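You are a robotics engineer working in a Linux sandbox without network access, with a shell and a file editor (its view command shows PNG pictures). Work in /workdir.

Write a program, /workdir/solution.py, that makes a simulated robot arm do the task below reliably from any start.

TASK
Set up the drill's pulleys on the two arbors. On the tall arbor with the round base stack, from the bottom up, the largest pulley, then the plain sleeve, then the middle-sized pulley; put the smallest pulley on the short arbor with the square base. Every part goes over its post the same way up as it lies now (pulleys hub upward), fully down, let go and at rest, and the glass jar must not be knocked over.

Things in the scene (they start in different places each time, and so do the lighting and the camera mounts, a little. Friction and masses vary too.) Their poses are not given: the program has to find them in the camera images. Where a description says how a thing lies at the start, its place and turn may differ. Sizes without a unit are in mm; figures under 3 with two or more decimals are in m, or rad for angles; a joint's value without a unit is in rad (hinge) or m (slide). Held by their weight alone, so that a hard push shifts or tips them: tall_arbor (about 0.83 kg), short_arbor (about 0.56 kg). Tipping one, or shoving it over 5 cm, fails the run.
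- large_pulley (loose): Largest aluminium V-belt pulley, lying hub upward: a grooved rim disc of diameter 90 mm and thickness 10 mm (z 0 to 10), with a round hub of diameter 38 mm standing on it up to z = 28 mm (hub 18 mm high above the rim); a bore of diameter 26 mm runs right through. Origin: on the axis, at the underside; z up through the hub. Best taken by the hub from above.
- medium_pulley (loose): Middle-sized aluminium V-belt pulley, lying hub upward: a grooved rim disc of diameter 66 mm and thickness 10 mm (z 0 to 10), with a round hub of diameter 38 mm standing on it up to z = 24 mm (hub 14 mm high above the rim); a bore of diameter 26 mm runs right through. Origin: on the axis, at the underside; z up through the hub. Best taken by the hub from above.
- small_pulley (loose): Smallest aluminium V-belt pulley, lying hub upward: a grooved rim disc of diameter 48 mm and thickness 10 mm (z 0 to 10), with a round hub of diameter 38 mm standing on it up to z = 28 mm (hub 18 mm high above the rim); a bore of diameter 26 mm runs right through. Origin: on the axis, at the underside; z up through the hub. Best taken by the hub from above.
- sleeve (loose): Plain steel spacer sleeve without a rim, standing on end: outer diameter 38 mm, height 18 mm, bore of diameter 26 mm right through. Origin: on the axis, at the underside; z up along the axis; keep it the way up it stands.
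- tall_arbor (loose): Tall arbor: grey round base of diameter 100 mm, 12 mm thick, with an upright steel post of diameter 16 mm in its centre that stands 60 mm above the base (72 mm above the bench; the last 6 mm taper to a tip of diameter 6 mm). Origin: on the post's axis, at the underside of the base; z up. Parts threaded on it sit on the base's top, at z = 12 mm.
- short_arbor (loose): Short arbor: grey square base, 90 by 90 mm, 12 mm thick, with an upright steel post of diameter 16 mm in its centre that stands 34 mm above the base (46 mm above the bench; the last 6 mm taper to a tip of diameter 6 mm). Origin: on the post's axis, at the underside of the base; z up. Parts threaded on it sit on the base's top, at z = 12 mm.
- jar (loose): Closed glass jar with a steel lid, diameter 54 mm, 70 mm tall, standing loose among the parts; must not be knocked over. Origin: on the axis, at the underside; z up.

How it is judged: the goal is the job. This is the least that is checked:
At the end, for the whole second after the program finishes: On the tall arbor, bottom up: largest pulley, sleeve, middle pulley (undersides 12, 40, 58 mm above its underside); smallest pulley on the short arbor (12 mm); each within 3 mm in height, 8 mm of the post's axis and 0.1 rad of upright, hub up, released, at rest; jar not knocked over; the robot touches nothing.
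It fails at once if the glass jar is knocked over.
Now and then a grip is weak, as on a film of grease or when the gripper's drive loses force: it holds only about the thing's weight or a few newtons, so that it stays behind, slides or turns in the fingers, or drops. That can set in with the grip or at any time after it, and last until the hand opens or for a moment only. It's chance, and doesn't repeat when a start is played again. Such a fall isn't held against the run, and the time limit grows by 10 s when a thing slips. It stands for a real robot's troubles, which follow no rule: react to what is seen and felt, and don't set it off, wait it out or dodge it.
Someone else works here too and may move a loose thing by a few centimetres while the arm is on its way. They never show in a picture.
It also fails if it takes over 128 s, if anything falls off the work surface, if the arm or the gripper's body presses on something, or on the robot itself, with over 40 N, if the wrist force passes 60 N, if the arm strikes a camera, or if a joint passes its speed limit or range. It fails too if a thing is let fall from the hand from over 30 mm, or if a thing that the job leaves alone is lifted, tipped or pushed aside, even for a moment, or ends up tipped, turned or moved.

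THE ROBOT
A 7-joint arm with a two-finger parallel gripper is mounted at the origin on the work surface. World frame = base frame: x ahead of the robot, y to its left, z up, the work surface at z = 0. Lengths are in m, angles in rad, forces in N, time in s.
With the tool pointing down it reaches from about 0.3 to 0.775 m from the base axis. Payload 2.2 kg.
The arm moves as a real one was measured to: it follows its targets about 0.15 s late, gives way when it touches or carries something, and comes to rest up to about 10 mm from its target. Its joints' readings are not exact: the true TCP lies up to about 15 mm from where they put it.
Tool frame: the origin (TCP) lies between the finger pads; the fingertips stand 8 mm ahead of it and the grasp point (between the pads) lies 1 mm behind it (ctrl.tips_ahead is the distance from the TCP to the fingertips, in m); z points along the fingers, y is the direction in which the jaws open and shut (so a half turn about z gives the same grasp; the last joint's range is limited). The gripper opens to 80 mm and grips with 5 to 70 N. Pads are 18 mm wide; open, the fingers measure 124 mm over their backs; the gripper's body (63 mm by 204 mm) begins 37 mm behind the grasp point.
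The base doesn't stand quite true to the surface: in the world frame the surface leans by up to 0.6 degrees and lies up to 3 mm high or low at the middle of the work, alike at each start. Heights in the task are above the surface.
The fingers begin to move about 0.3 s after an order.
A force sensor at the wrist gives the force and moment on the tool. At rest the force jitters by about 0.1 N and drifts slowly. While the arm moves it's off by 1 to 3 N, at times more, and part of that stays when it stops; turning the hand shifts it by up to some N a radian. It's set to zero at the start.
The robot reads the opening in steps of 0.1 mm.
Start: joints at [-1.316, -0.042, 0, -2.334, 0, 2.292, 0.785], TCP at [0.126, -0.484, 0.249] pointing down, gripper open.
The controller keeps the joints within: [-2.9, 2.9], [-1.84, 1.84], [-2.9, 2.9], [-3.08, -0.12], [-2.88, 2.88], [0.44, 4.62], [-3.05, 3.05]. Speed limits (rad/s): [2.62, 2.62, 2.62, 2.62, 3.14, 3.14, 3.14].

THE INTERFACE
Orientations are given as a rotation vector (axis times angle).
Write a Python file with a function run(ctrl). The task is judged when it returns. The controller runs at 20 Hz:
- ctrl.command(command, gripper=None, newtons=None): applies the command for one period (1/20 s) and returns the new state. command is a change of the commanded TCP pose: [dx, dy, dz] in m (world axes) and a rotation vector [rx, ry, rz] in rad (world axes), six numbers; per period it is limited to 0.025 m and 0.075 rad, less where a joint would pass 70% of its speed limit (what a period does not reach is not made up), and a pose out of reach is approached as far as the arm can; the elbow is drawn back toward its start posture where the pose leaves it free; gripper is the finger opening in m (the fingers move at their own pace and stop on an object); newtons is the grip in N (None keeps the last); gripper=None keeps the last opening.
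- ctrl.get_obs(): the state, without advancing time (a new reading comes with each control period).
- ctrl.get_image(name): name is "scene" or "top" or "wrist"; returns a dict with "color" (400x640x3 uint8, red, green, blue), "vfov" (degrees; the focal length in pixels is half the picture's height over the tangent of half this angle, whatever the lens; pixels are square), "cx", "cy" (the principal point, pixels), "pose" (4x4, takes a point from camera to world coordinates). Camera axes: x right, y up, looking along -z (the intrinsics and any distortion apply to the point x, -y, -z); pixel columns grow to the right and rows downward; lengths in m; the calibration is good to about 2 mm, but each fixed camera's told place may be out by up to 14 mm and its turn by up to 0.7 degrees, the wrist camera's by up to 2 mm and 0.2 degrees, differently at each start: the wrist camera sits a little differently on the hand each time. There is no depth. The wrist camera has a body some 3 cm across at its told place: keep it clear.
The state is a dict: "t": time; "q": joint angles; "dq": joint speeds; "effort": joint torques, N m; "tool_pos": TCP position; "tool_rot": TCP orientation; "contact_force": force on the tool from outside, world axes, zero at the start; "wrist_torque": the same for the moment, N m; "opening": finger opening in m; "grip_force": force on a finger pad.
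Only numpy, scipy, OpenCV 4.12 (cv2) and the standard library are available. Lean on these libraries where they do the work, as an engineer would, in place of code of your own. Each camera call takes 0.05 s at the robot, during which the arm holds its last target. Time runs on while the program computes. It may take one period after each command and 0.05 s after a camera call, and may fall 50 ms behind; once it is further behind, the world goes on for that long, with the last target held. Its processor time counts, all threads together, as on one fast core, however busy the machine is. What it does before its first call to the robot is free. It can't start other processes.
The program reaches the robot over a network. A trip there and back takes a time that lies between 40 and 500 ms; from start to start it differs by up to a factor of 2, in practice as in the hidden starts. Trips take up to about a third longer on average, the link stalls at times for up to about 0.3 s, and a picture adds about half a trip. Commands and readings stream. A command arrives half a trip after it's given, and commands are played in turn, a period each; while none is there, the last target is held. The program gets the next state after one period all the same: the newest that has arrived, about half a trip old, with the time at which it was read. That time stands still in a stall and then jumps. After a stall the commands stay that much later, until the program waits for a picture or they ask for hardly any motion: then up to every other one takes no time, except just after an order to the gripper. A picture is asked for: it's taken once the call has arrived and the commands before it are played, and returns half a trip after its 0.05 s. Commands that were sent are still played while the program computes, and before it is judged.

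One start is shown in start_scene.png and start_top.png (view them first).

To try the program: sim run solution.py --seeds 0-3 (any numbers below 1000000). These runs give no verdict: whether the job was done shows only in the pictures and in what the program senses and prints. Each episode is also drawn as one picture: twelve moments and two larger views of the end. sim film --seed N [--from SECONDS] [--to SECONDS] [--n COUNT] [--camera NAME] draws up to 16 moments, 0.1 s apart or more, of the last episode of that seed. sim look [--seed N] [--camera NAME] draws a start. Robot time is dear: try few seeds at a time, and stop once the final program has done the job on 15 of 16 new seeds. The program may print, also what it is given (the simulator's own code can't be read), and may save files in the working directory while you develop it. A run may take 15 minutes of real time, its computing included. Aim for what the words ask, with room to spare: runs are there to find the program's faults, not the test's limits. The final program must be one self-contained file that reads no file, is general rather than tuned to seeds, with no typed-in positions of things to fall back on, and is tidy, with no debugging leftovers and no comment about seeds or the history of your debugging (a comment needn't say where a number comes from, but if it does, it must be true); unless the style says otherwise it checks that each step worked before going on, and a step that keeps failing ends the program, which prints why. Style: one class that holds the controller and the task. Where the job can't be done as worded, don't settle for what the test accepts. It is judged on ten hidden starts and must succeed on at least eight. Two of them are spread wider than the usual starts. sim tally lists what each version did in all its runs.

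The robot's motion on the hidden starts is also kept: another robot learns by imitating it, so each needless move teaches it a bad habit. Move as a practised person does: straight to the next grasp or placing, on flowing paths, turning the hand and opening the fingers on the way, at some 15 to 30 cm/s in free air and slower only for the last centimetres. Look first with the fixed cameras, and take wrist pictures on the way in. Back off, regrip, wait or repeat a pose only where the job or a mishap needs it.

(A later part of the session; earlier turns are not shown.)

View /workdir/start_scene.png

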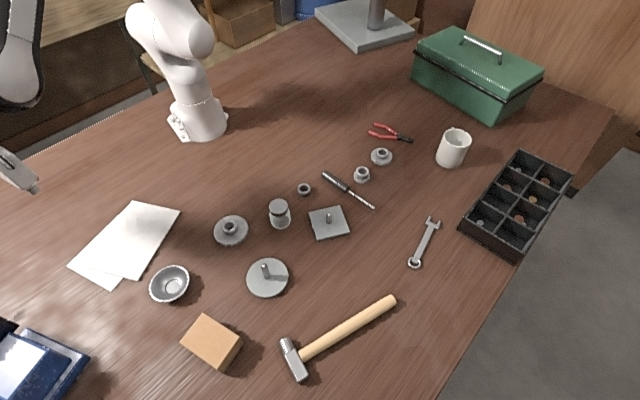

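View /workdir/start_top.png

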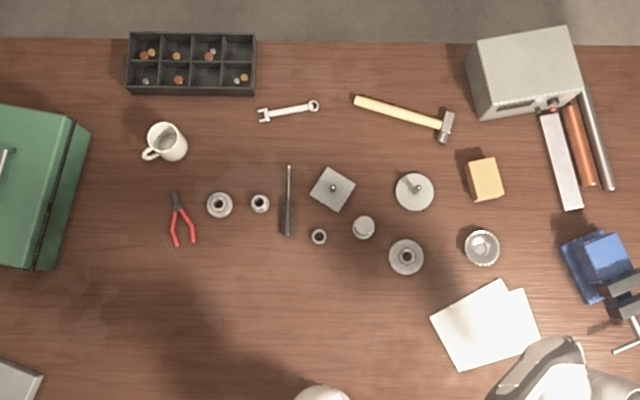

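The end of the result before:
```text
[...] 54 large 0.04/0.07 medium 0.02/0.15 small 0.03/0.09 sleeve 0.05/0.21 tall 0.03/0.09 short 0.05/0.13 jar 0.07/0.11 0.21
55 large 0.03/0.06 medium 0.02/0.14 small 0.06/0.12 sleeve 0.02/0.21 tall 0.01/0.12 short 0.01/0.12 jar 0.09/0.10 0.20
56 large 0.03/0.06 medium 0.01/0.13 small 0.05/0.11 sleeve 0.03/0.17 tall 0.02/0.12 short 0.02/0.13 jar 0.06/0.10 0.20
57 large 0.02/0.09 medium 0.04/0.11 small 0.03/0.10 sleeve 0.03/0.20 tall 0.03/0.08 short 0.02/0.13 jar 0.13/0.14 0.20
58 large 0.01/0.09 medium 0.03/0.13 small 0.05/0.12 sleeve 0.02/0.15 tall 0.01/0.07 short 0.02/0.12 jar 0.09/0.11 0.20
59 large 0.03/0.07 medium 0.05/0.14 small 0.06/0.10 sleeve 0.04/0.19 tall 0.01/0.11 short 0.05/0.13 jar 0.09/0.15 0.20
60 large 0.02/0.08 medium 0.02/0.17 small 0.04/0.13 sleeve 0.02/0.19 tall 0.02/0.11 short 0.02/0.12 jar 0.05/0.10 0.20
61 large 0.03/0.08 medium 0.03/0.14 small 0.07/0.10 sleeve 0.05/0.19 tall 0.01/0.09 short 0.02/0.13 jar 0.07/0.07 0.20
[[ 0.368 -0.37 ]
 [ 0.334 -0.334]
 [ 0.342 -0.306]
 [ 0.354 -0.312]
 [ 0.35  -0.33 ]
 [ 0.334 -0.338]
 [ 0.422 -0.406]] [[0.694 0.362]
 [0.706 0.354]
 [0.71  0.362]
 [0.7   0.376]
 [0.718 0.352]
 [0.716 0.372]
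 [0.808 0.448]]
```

```bash
cd /workdir; (cat det0.py | sed '/^if __name__/,$d'; cat <<'E'
import pickle,os
def run(ctrl):
    log=[];pics=[]
    o=ctrl.get_obs(); cur=o['tool_pos'].copy(); Rc=Rotation.from_rotvec(o['tool_rot'])
    def pic(n,tag):
        o0=ctrl.get_obs(); im=ctrl.get_image(n); im.update(tag=tag,name=n,o0=o0,o1=ctrl.get_obs()); pics.append(im); return im
    D,_=detect(pic('top','start')); pic('scene','start'); print(D)
    def step(p,R):
        nonlocal cur,Rc
        o=ctrl.command(np.r_[p-cur,(R*Rc.inv()).as_rotvec()]); cur=p.copy();Rc=R; o['cmd']=p.copy(); o['cmdR']=R.as_rotvec(); log.append(o)
    def go(p,yaw,v=.25,mid=None):
        p=np.array(p);p0=cur.copy();R0=Rc;R1=Rotation.from_euler('xz',[np.pi,yaw]); w=(R1*R0.inv()).as_rotvec()
        n=int(max(np.linalg.norm(p-p0)/v*1.5,np.linalg.norm(w)*1.5,.5)*20)
        for i in range(1,n+1):
            s=i/n; s=s*s*(3-2*s); step(p0+(p-p0)*s,Rotation.from_rotvec(w*s)*R0)
            if mid and i==n-5: pic('wrist',mid)
    def hold(n):
        for i in range(n): step(cur,Rc)
    for n,yaw in (('large',-.5),('tall',0),('sleeve',.3),('medium',0),('short',0),('small',-.4)):
        xy=D[n][1]
        go([*xy,.15],yaw,mid=n+'_mov'); pic('wrist',n+'_arr'); hold(12); pic('wrist',n+'_hi')
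        go([*xy,.095],yaw); hold(12); pic('wrist',n+'_lo'); pic('scene',n); pic('top',n)
        go([*xy,.13],yaw)
    pickle.dump((log,pics,D),open('data/e_%d.pkl'%os.getpid(),'wb'))
E
) > ex1.py; sim run ex1.py --seeds 3; ls data
```

```text
seed 3: ran (30.46 s, 0.23 s of it while the program computed)
  peaks (forces smoothed over 0.04 s; joint_speed as a share of its limit): {'wrist_N': 2.01, 'joint_speed': 0.38}; upsets: ['large_pulley was moved 25 mm at 1.5 s']
  printed:
    {'large': (np.float64(0.9787311750437185), array([ 0.426, -0.33 ]), 0, np.float64(0.8114209073568747)), 'medium': (np.float64(0.9647028902673224), array([ 0.63 , -0.094]), 0, np.float64(0.8362493971490362)), 'small': (np.float64(0.9692267172738547), array([0.478, 0.166]), 0, np.float64(0.8948132090970511)), 'sleeve': (np.float64(0.9767665987470693), array([ 0.512, -0.26 ]), 0, np.float64(0.8257380699375219)), 'tall': (np.float64(0.9827192501910268), array([0.562, 0.016]), 0, np.float64(0.8800516204722463)), 'short': (np.float64(0.9758009999568773), array([0.618, 0.274]), np.float64(22.5), np.float64(0.8702249019916368)), 'jar': (np.float64(0.9478234766818029), array([ 0.466, -0.03 ]), 0, np.float64(0.8815298794604284))}
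seed 3 drawn, picture: /workdir/pics/film_3_3.png
1 run
e_4833.pkl
s0_1022.pkl
s0_scene.png
s0_top.png
s1_1021.pkl
s1_scene.png
s1_top.png
```

```bash
cd /workdir; cat > v2.py <<'E'
import pickle,cv2,numpy as np
from scipy.spatial.transform import Rotation as R
np.set_printoptions(precision=1,suppress=True,linewidth=200)
log,pics,D=pickle.load(open('data/e_4833.pkl','rb'))
W=[p for p in pics if p['name']=='wrist']
I=[p['color'][...,::-1] for p in W if p['tag'][-3:]!='arr']
cv2.imwrite('m.png',np.vstack([np.hstack(I[i:i+3]) for i in range(0,18,3)]))
for o in log[:210:2]:
    print('%.3f'%o['t'],o['cmd']*1e3,(o['tool_pos']-o['cmd'])*1e3,np.degrees((R.from_rotvec(o['tool_rot'])*R.from_rotvec(o['cmdR']).inv()).as_rotvec()),o['contact_force'])
M=np.array([.0656,.0204,-.0836])
for p in W[:8]:
    print(p['tag'],p['o0']['t'],p['o1']['t'],[ (o['tool_pos']+R.from_rotvec(o['tool_rot']).apply(M)-p['pose'][:3,3])*1e3 for o in (p['o0'],p['o1'])])
E
python3 v2.py
```

View /workdir/m.png

View /workdir/pics/film_3_3.png

```text
0.508 [ 126.3 -482.8  248.4] [-0.5 -0.3  0.2] [ 0.   0.  -0.1] [-0.1 -0.1  0. ]
0.617 [ 130.2 -480.8  247.2] [-4.4 -2.2  1.5] [-0.   0.  -0.7] [-0.1 -0.   0.1]
0.717 [ 137.6 -477.1  244.7] [-11.5  -5.9   3.8] [ 0.   0.  -1.8] [-0.6  0.1 -0. ]
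0.817 [ 148.1 -471.7  241.3] [-19.1  -9.6   6.4] [ 0.1  0.1 -3.1] [-0.6  0.3 -0.7]
0.917 [ 161.3 -465.   236.9] [-25.1 -12.1   8.4] [ 0.4  0.2 -4.2] [-0.9  0.7 -0.5]
1.017 [ 176.8 -457.   231.8] [-29.5 -13.4  10.3] [ 0.8  0.4 -5.1] [-0.3  0.9 -0.2]
1.117 [ 194.3 -448.1  226.1] [-33.1 -14.6  12.2] [ 1.   0.5 -6. ] [ 0.8  0.2 -1.3]
1.217 [ 213.4 -438.4  219.8] [-36.3 -15.7  13.9] [ 1.   0.6 -6.9] [-1.  -0.5 -0.7]
1.317 [ 233.6 -428.1  213.2] [-39.  -16.5  15.1] [ 1.   0.7 -7.6] [-0.5 -0.1  0.5]
1.417 [ 254.5 -417.4  206.3] [-41.  -17.   15.8] [ 0.9  0.7 -8.1] [ 0.7 -0.4  0.2]
1.517 [ 275.9 -406.5  199.3] [-42.2 -17.1  16.3] [ 0.9  0.7 -8.4] [-1.3 -1.  -1.2]
1.617 [ 297.3 -395.6  192.3] [-42.7 -16.9  16.7] [ 0.8  0.7 -8.6] [-0.6 -0.   1.4]
1.717 [ 318.3 -384.9  185.4] [-42.6 -15.9  16.6] [ 0.8  0.5 -8.6] [ 1.7 -0.7  1.8]
1.817 [ 338.5 -374.6  178.7] [-42.3 -13.8  15.9] [ 0.9  0.3 -8.6] [ 0.3 -0.2 -0.5]
1.917 [ 357.5 -364.9  172.5] [-41.4 -11.5  15.3] [ 0.9  0.2 -8.4] [ 0.7 -1.  -1.8]
2.017 [ 375.  -356.   166.7] [-39.5  -9.8  15.1] [ 0.8  0.1 -8. ] [-0.7  1.6  0.9]
2.117 [ 390.6 -348.1  161.6] [-36.6  -8.2  14.5] [ 0.7  0.1 -7.4] [-1.4 -0.1  0.8]
2.217 [ 403.8 -341.3  157.3] [-32.8  -6.3  13.1] [ 0.7  0.1 -6.7] [ 0.2 -0.2  0.4]
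2.317 [ 414.3 -336.   153.9] [-28.1  -4.2  11.2] [ 0.7  0.1 -5.8] [ 1.3 -0.4 -0.7]
2.550 [ 421.6 -332.2  151.4] [-10.9   3.3   4.4] [ 0.8  0.2 -3. ] [ 0.2  0.4 -0.2]
2.650 [ 425.5 -330.3  150.2] [-12.5   0.9   4.3] [ 0.8  0.3 -3. ] [-0.   0.1 -0.9]
2.892 [ 426. -330.  150.] [-4.   5.5  2.7] [ 0.9  0.2 -1.4] [-0.2  0.3 -0.5]
2.992 [ 426. -330.  150.] [-2.6  6.3  2.1] [ 0.9  0.2 -1.2] [ 0.1  0.3 -0.4]
3.092 [ 426. -330.  150.] [-3.3  5.1  2. ] [ 0.9  0.2 -1.2] [-1.1 -0.  -0.4]
3.192 [ 426. -330.  150.] [-4.  4.  2.] [ 0.8  0.3 -1.2] [-0.5 -0.1 -0.4]
3.292 [ 426. -330.  150.] [-4.1  3.8  1.9] [ 0.7  0.3 -1.1] [-0.2 -0.3 -0.3]
3.392 [ 426. -330.  150.] [-3.9  4.   1.8] [ 0.7  0.4 -1. ] [-0.4 -0.3 -0.3]
3.633 [ 426.  -330.   148.5] [-4.   3.8  3.2] [ 0.5  0.5 -0.9] [-0.  -0.2 -0.4]
3.733 [ 426.  -330.   138.1] [-4.   3.7 13.5] [ 0.5  0.6 -0.9] [-0.2 -0.2 -0.1]
3.833 [ 426.  -330.   122.5] [-4.2  3.7 28.2] [ 0.5  0.6 -0.9] [-0.   0.3  0.6]
3.933 [ 426.  -330.   106.9] [-4.1  3.9 37.7] [ 0.6  0.6 -0.9] [0.2 0.7 2. ]
4.033 [ 426.  -330.    96.5] [-4.4  4.6 33.8] [ 0.9  0.6 -0.9] [ 0.6 -0.9  0.6]
4.133 [ 426. -330.   95.] [-4.7  5.3 17.1] [ 1.2  0.6 -1. ] [ 0.7 -0.  -1.3]
4.233 [ 426. -330.   95.] [-5.1  5.7  2. ] [ 1.4  0.5 -1. ] [ 0.7  0.5 -2.2]
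4.333 [ 426. -330.   95.] [-4.4  5.1 -3.6] [ 1.3  0.4 -1. ] [-0.6 -0.5 -1.9]
4.433 [ 426. -330.   95.] [-2.5  3.7 -2.4] [ 1.1  0.3 -1. ] [-0.6  0.   0.5]
4.533 [ 426. -330.   95.] [-1.1  2.8 -1.3] [ 0.9  0.2 -0.9] [-0.5  0.1  0.1]
4.633 [ 426. -330.   95.] [-1.1  2.6 -1.3] [ 0.9  0.2 -0.9] [-0.5  0.1 -0.3]
5.142 [ 426. -330.   96.] [-1.4  2.4 -2.6] [ 0.7  0.4 -0.9] [-0.4  0.1 -0.2]
5.242 [ 426.  -330.   102.6] [-1.5  2.3 -9.2] [ 0.7  0.4 -0.9] [-0.3  0.1 -0.2]
5.342 [ 426.  -330.   112.5] [ -1.1   2.  -18.8] [ 0.6  0.4 -0.8] [-0.7  0.2 -0.5]
5.442 [ 426.  -330.   122.4] [  0.7   0.4 -25.8] [ 0.4  0.1 -0.8] [-0.2 -0.1 -0.3]
5.542 [ 426. -330.  129.] [  3.3  -2.1 -24.7] [-0.2 -0.5 -0.7] [ 0.8 -0.  -2.1]
5.642 [ 426.2 -329.5  130. ] [  4.4  -4.2 -15.2] [-0.7 -0.7 -0.6] [-0.  -0.6  0.2]
5.742 [ 427.8 -325.4  130.3] [ 3.  -8.8 -6. ] [-0.9 -0.7 -0.9] [-0.4  0.5  1.1]
5.833 [ 430.9 -317.6  130.7] [ -0.1 -15.9  -2.3] [-0.9 -0.6 -1.4] [-0.2 -0.5  0.4]
5.942 [ 435.2 -306.5  131.4] [ -3.6 -22.8  -3.8] [-0.8 -0.4 -2. ] [-0.4  0.2 -0. ]
6.042 [ 440.7 -292.5  132.2] [ -6.5 -29.3  -6.4] [-0.6 -0.2 -2.4] [-1.1 -1.5  0.5]
6.142 [ 447.2 -275.9  133.1] [ -8.  -35.2  -8.3] [-0.4 -0.1 -2.6] [-0.7 -1.9 -0.4]
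6.242 [ 454.6 -257.2  134.2] [ -8.9 -39.9  -9. ] [-0.3 -0.  -2.6] [-1.8  0.2  0. ]
6.342 [ 462.6 -236.8  135.4] [ -9.7 -43.1  -8.9] [-0.2 -0.  -2.6] [-1.  -0.1 -0.9]
6.442 [ 471.2 -215.   136.6] [-10.5 -45.2  -8.5] [-0.1 -0.1 -2.9] [-0.2 -0.7 -1.3]
6.542 [ 480.2 -192.2  138. ] [-11.3 -46.5  -8.2] [-0.  -0.1 -3.1] [-1.1 -0.2 -1.1]
6.642 [ 489.4 -168.8  139.3] [-12.  -47.1  -8.1] [ 0.1 -0.2 -3.3] [0.3 1.4 0.4]
6.742 [ 498.6 -145.2  140.7] [-12.3 -47.   -7.9] [ 0.2 -0.3 -3.4] [ 0.8  0.9 -0.2]
6.842 [ 507.8 -121.8  142. ] [-12.4 -46.2  -7.7] [ 0.3 -0.5 -3.5] [-0.   0.3 -2. ]
6.942 [516.8 -99.  143.4] [-13.2 -44.4  -7.8] [ 0.5 -0.7 -3.6] [ 0.2  0.7 -0.5]
7.042 [525.4 -77.2 144.6] [-14.3 -41.7  -7.8] [ 0.7 -0.8 -3.5] [ 0.4 -1.3 -0.9]
7.142 [533.4 -56.8 145.8] [-14.7 -38.8  -6.5] [ 0.8 -1.1 -3.4] [ 1.7  0.2 -2.6]
7.242 [540.8 -38.1 146.9] [-14.9 -35.4  -4.1] [ 0.9 -1.3 -3.3] [ 0.9  0.4 -1.2]
7.317 [547.3 -21.5 147.8] [-16.6 -36.5  -2.2] [ 0.9 -1.3 -3.4] [-0.7 -0.3 -0. ]
7.442 [552.8  -7.5 148.6] [-14.9 -27.2   1.1] [ 0.8 -1.4 -2.6] [-0.2  0.   0. ]
7.542 [557.1   3.6 149.3] [-14.2 -23.4   1.9] [ 0.8 -1.4 -2.2] [ 0.7  0.4 -0.3]
7.825 [560.2  11.4 149.7] [-6.2 -5.6  1.1] [ 0.9 -1.2 -0.5] [-0.3  0.2  0.1]
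7.925 [561.8  15.5 150. ] [-6.6 -7.8  0.4] [ 0.9 -1.2 -0.6] [-0.7 -0.7 -0.1]
8.167 [562.  16. 150.] [-2.9  1.3  1.4] [ 1.  -1.1  0.3] [-0.2  0.3 -0.4]
8.267 [562.  16. 150.] [-2.6  2.3  1.2] [ 0.9 -1.1  0.4] [-0.4  0.3 -0.2]
8.367 [562.  16. 150.] [-2.5  0.9  1. ] [ 0.9 -1.1  0.2] [-0.4 -0.5  0. ]
8.467 [562.  16. 150.] [-2.5 -0.3  0.8] [ 0.8 -1.1  0.2] [-0.2 -0.4 -0.2]
8.567 [562.  16. 150.] [-2.4 -0.5  0.7] [ 0.7 -1.1  0.2] [-0.3 -0.1 -0.5]
8.667 [562.  16. 150.] [-2.4 -0.3  0.6] [ 0.5 -1.1  0.2] [-0.4 -0.  -0.2]
8.908 [562.   16.  148.5] [-2.1 -0.7  1.9] [ 0.3 -1.   0.3] [-0.4 -0.1 -0.5]
9.008 [562.   16.  138.1] [-2.1 -0.8 12.2] [ 0.2 -1.   0.3] [-0.3  0.  -0.4]
9.108 [562.   16.  122.5] [-2.4 -0.9 26.8] [ 0.2 -0.9  0.3] [0.3 0.2 0.3]
9.208 [562.   16.  106.9] [-4.6 -1.1 36. ] [ 0.1 -0.3  0.3] [-0.   0.3  1.6]
9.308 [562.   16.   96.5] [-7.8 -1.  32.6] [0.2 0.7 0.3] [-1.3 -1.6  1.4]
9.408 [562.  16.  95.] [-9.2 -0.7 16.8] [0.5 1.1 0.2] [-1.5 -0.4  0.1]
9.508 [562.  16.  95.] [-9.2 -0.5  2.3] [0.6 1.2 0.1] [ 0.3 -0.8 -1.1]
9.608 [562.  16.  95.] [-7.4 -0.5 -3.2] [0.7 1.1 0.1] [-0.6 -0.3 -1.2]
9.708 [562.  16.  95.] [-4.8 -0.5 -1.9] [0.6 0.9 0.1] [-0.5 -0.3 -0.2]
9.808 [562.  16.  95.] [-3.2 -0.4 -0.9] [0.5 0.7 0.2] [-0.2 -0.1 -0.1]
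9.908 [562.  16.  95.] [-3.1 -0.5 -0.9] [0.4 0.7 0.2] [-0.3 -0.1 -0. ]
10.417 [562.  16.  96.] [-3.3 -1.  -2.3] [0.1 0.7 0.3] [-0.5 -0.2 -0.3]
10.517 [562.   16.  102.6] [-3.3 -1.1 -8.9] [0.1 0.7 0.3] [-0.5 -0.2 -0.2]
10.617 [562.   16.  112.5] [ -2.7  -1.1 -18.4] [0.  0.6 0.3] [-0.9 -0.6 -1. ]
10.717 [562.   16.  122.4] [ -0.2  -1.2 -25.6] [0.  0.3 0.3] [ 0.1 -0.1 -1.9]
10.817 [562.  16. 129.] [  3.5  -1.2 -24.7] [-0.1 -0.5  0.3] [-0.4  0.8 -0.3]
10.917 [561.9  15.3 130.1] [  5.6  -0.6 -15.3] [-0.2 -1.   0.1] [-0.4 -0.9 -0. ]
11.017 [560.8   9.6 130.5] [ 7.1  5.1 -6.1] [-0.2 -1.1 -0.4] [-0.1 -0.2  0.8]
11.117 [558.9  -1.1 131.2] [ 8.5 15.1 -2.7] [-0.3 -1.  -1.2] [0.2 0.8 0.1]
11.217 [556.2 -16.  132.3] [ 9.8 25.3 -4.6] [-0.4 -0.8 -2. ] [-0.5  1.   0.7]
11.317 [552.9 -34.4 133.7] [11.3 33.2 -7.6] [-0.7 -0.6 -2.8] [-1.4  0.9 -0.9]
11.417 [549.  -55.6 135.2] [13.3 38.9 -9.5] [-0.8 -0.4 -3.4] [ 0.5  0.8 -0.3]
11.517 [544.8 -78.7 136.9] [14.9 42.2 -9.9] [-0.9 -0.4 -3.9] [-0.2  1.2 -0.2]
11.617 [ 540.4 -103.2  138.6] [15.6 43.8 -9.5] [-1.  -0.4 -4.4] [ 0.6  0.6 -0.8]
11.717 [ 535.9 -128.3  140.5] [15.5 44.5 -9.1] [-1.1 -0.5 -4.6] [-0.6  1.2 -0.4]
11.817 [ 531.4 -153.1  142.3] [15.1 44.2 -8.8] [-1.1 -0.6 -4.8] [-0.9 -0.1 -2.1]
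11.917 [ 527.  -177.1  144. ] [14.  42.8 -8.6] [-1.2 -0.6 -4.8] [1.3 0.1 0.8]
12.017 [ 523.  -199.3  145.6] [11.7 40.3 -8.6] [-1.2 -0.7 -4.7] [ 0.7 -0.7 -1. ]
12.117 [ 519.4 -219.2  147. ] [ 9.1 36.6 -8.3] [-1.3 -0.7 -4.4] [-0.1  0.4  1. ]
12.217 [ 516.4 -235.9  148.3] [ 6.9 31.5 -6.8] [-1.4 -0.8 -4. ] [-1.3 -1.2  1.1]
12.458 [ 514.  -248.8  149.2] [-0.6  4.9 -0.4] [-1.4 -0.8 -1.9] [-0.6 -1.8 -0.6]
12.558 [ 512.5 -257.1  149.8] [-0.3  9.3 -0.1] [-1.3 -0.8 -1.9] [-0.2 -0.5 -0.1]
12.658 [ 512. -260.  150.] [ 0.2 11.3  0.1] [-1.3 -0.8 -1.4] [-0.2  0.8 -0.1]
12.900 [ 512. -260.  150.] [-2.4 -0.8  1.5] [-1.3 -0.7 -0.7] [-0.1 -0.4 -0.4]
large_mov 2.3167 2.45 [array([-9.1, -4.7,  2.9]), array([10.4,  5.2, -3.2])]
large_arr 2.7 2.8417 [array([-2.6, -1.3,  0.3]), array([ 4.4,  3. , -0.7])]
large_hi 3.4333 3.5833 [array([-0.1, -0.1,  0.1]), array([ 0. , -0.1, -0. ])]
large_lo 4.6833 4.8167 [array([0.1, 0. , 0.1]), array([ 0., -0., -0.])]
tall_mov 7.5417 7.725 [array([ -4.5, -10.9,   0.2]), array([ 4.1,  8.9, -0.1])]
tall_arr 7.975 8.1167 [array([-1.2, -2.6, -0.3]), array([1.7, 4.8, 0.5])]
tall_hi 8.7167 8.8583 [array([-0. , -0. ,  0.1]), array([ 0.1, -0.1, -0. ])]
tall_lo 9.9583 10.0917 [array([0.1, 0. , 0.1]), array([ 0., -0., -0.])]
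```

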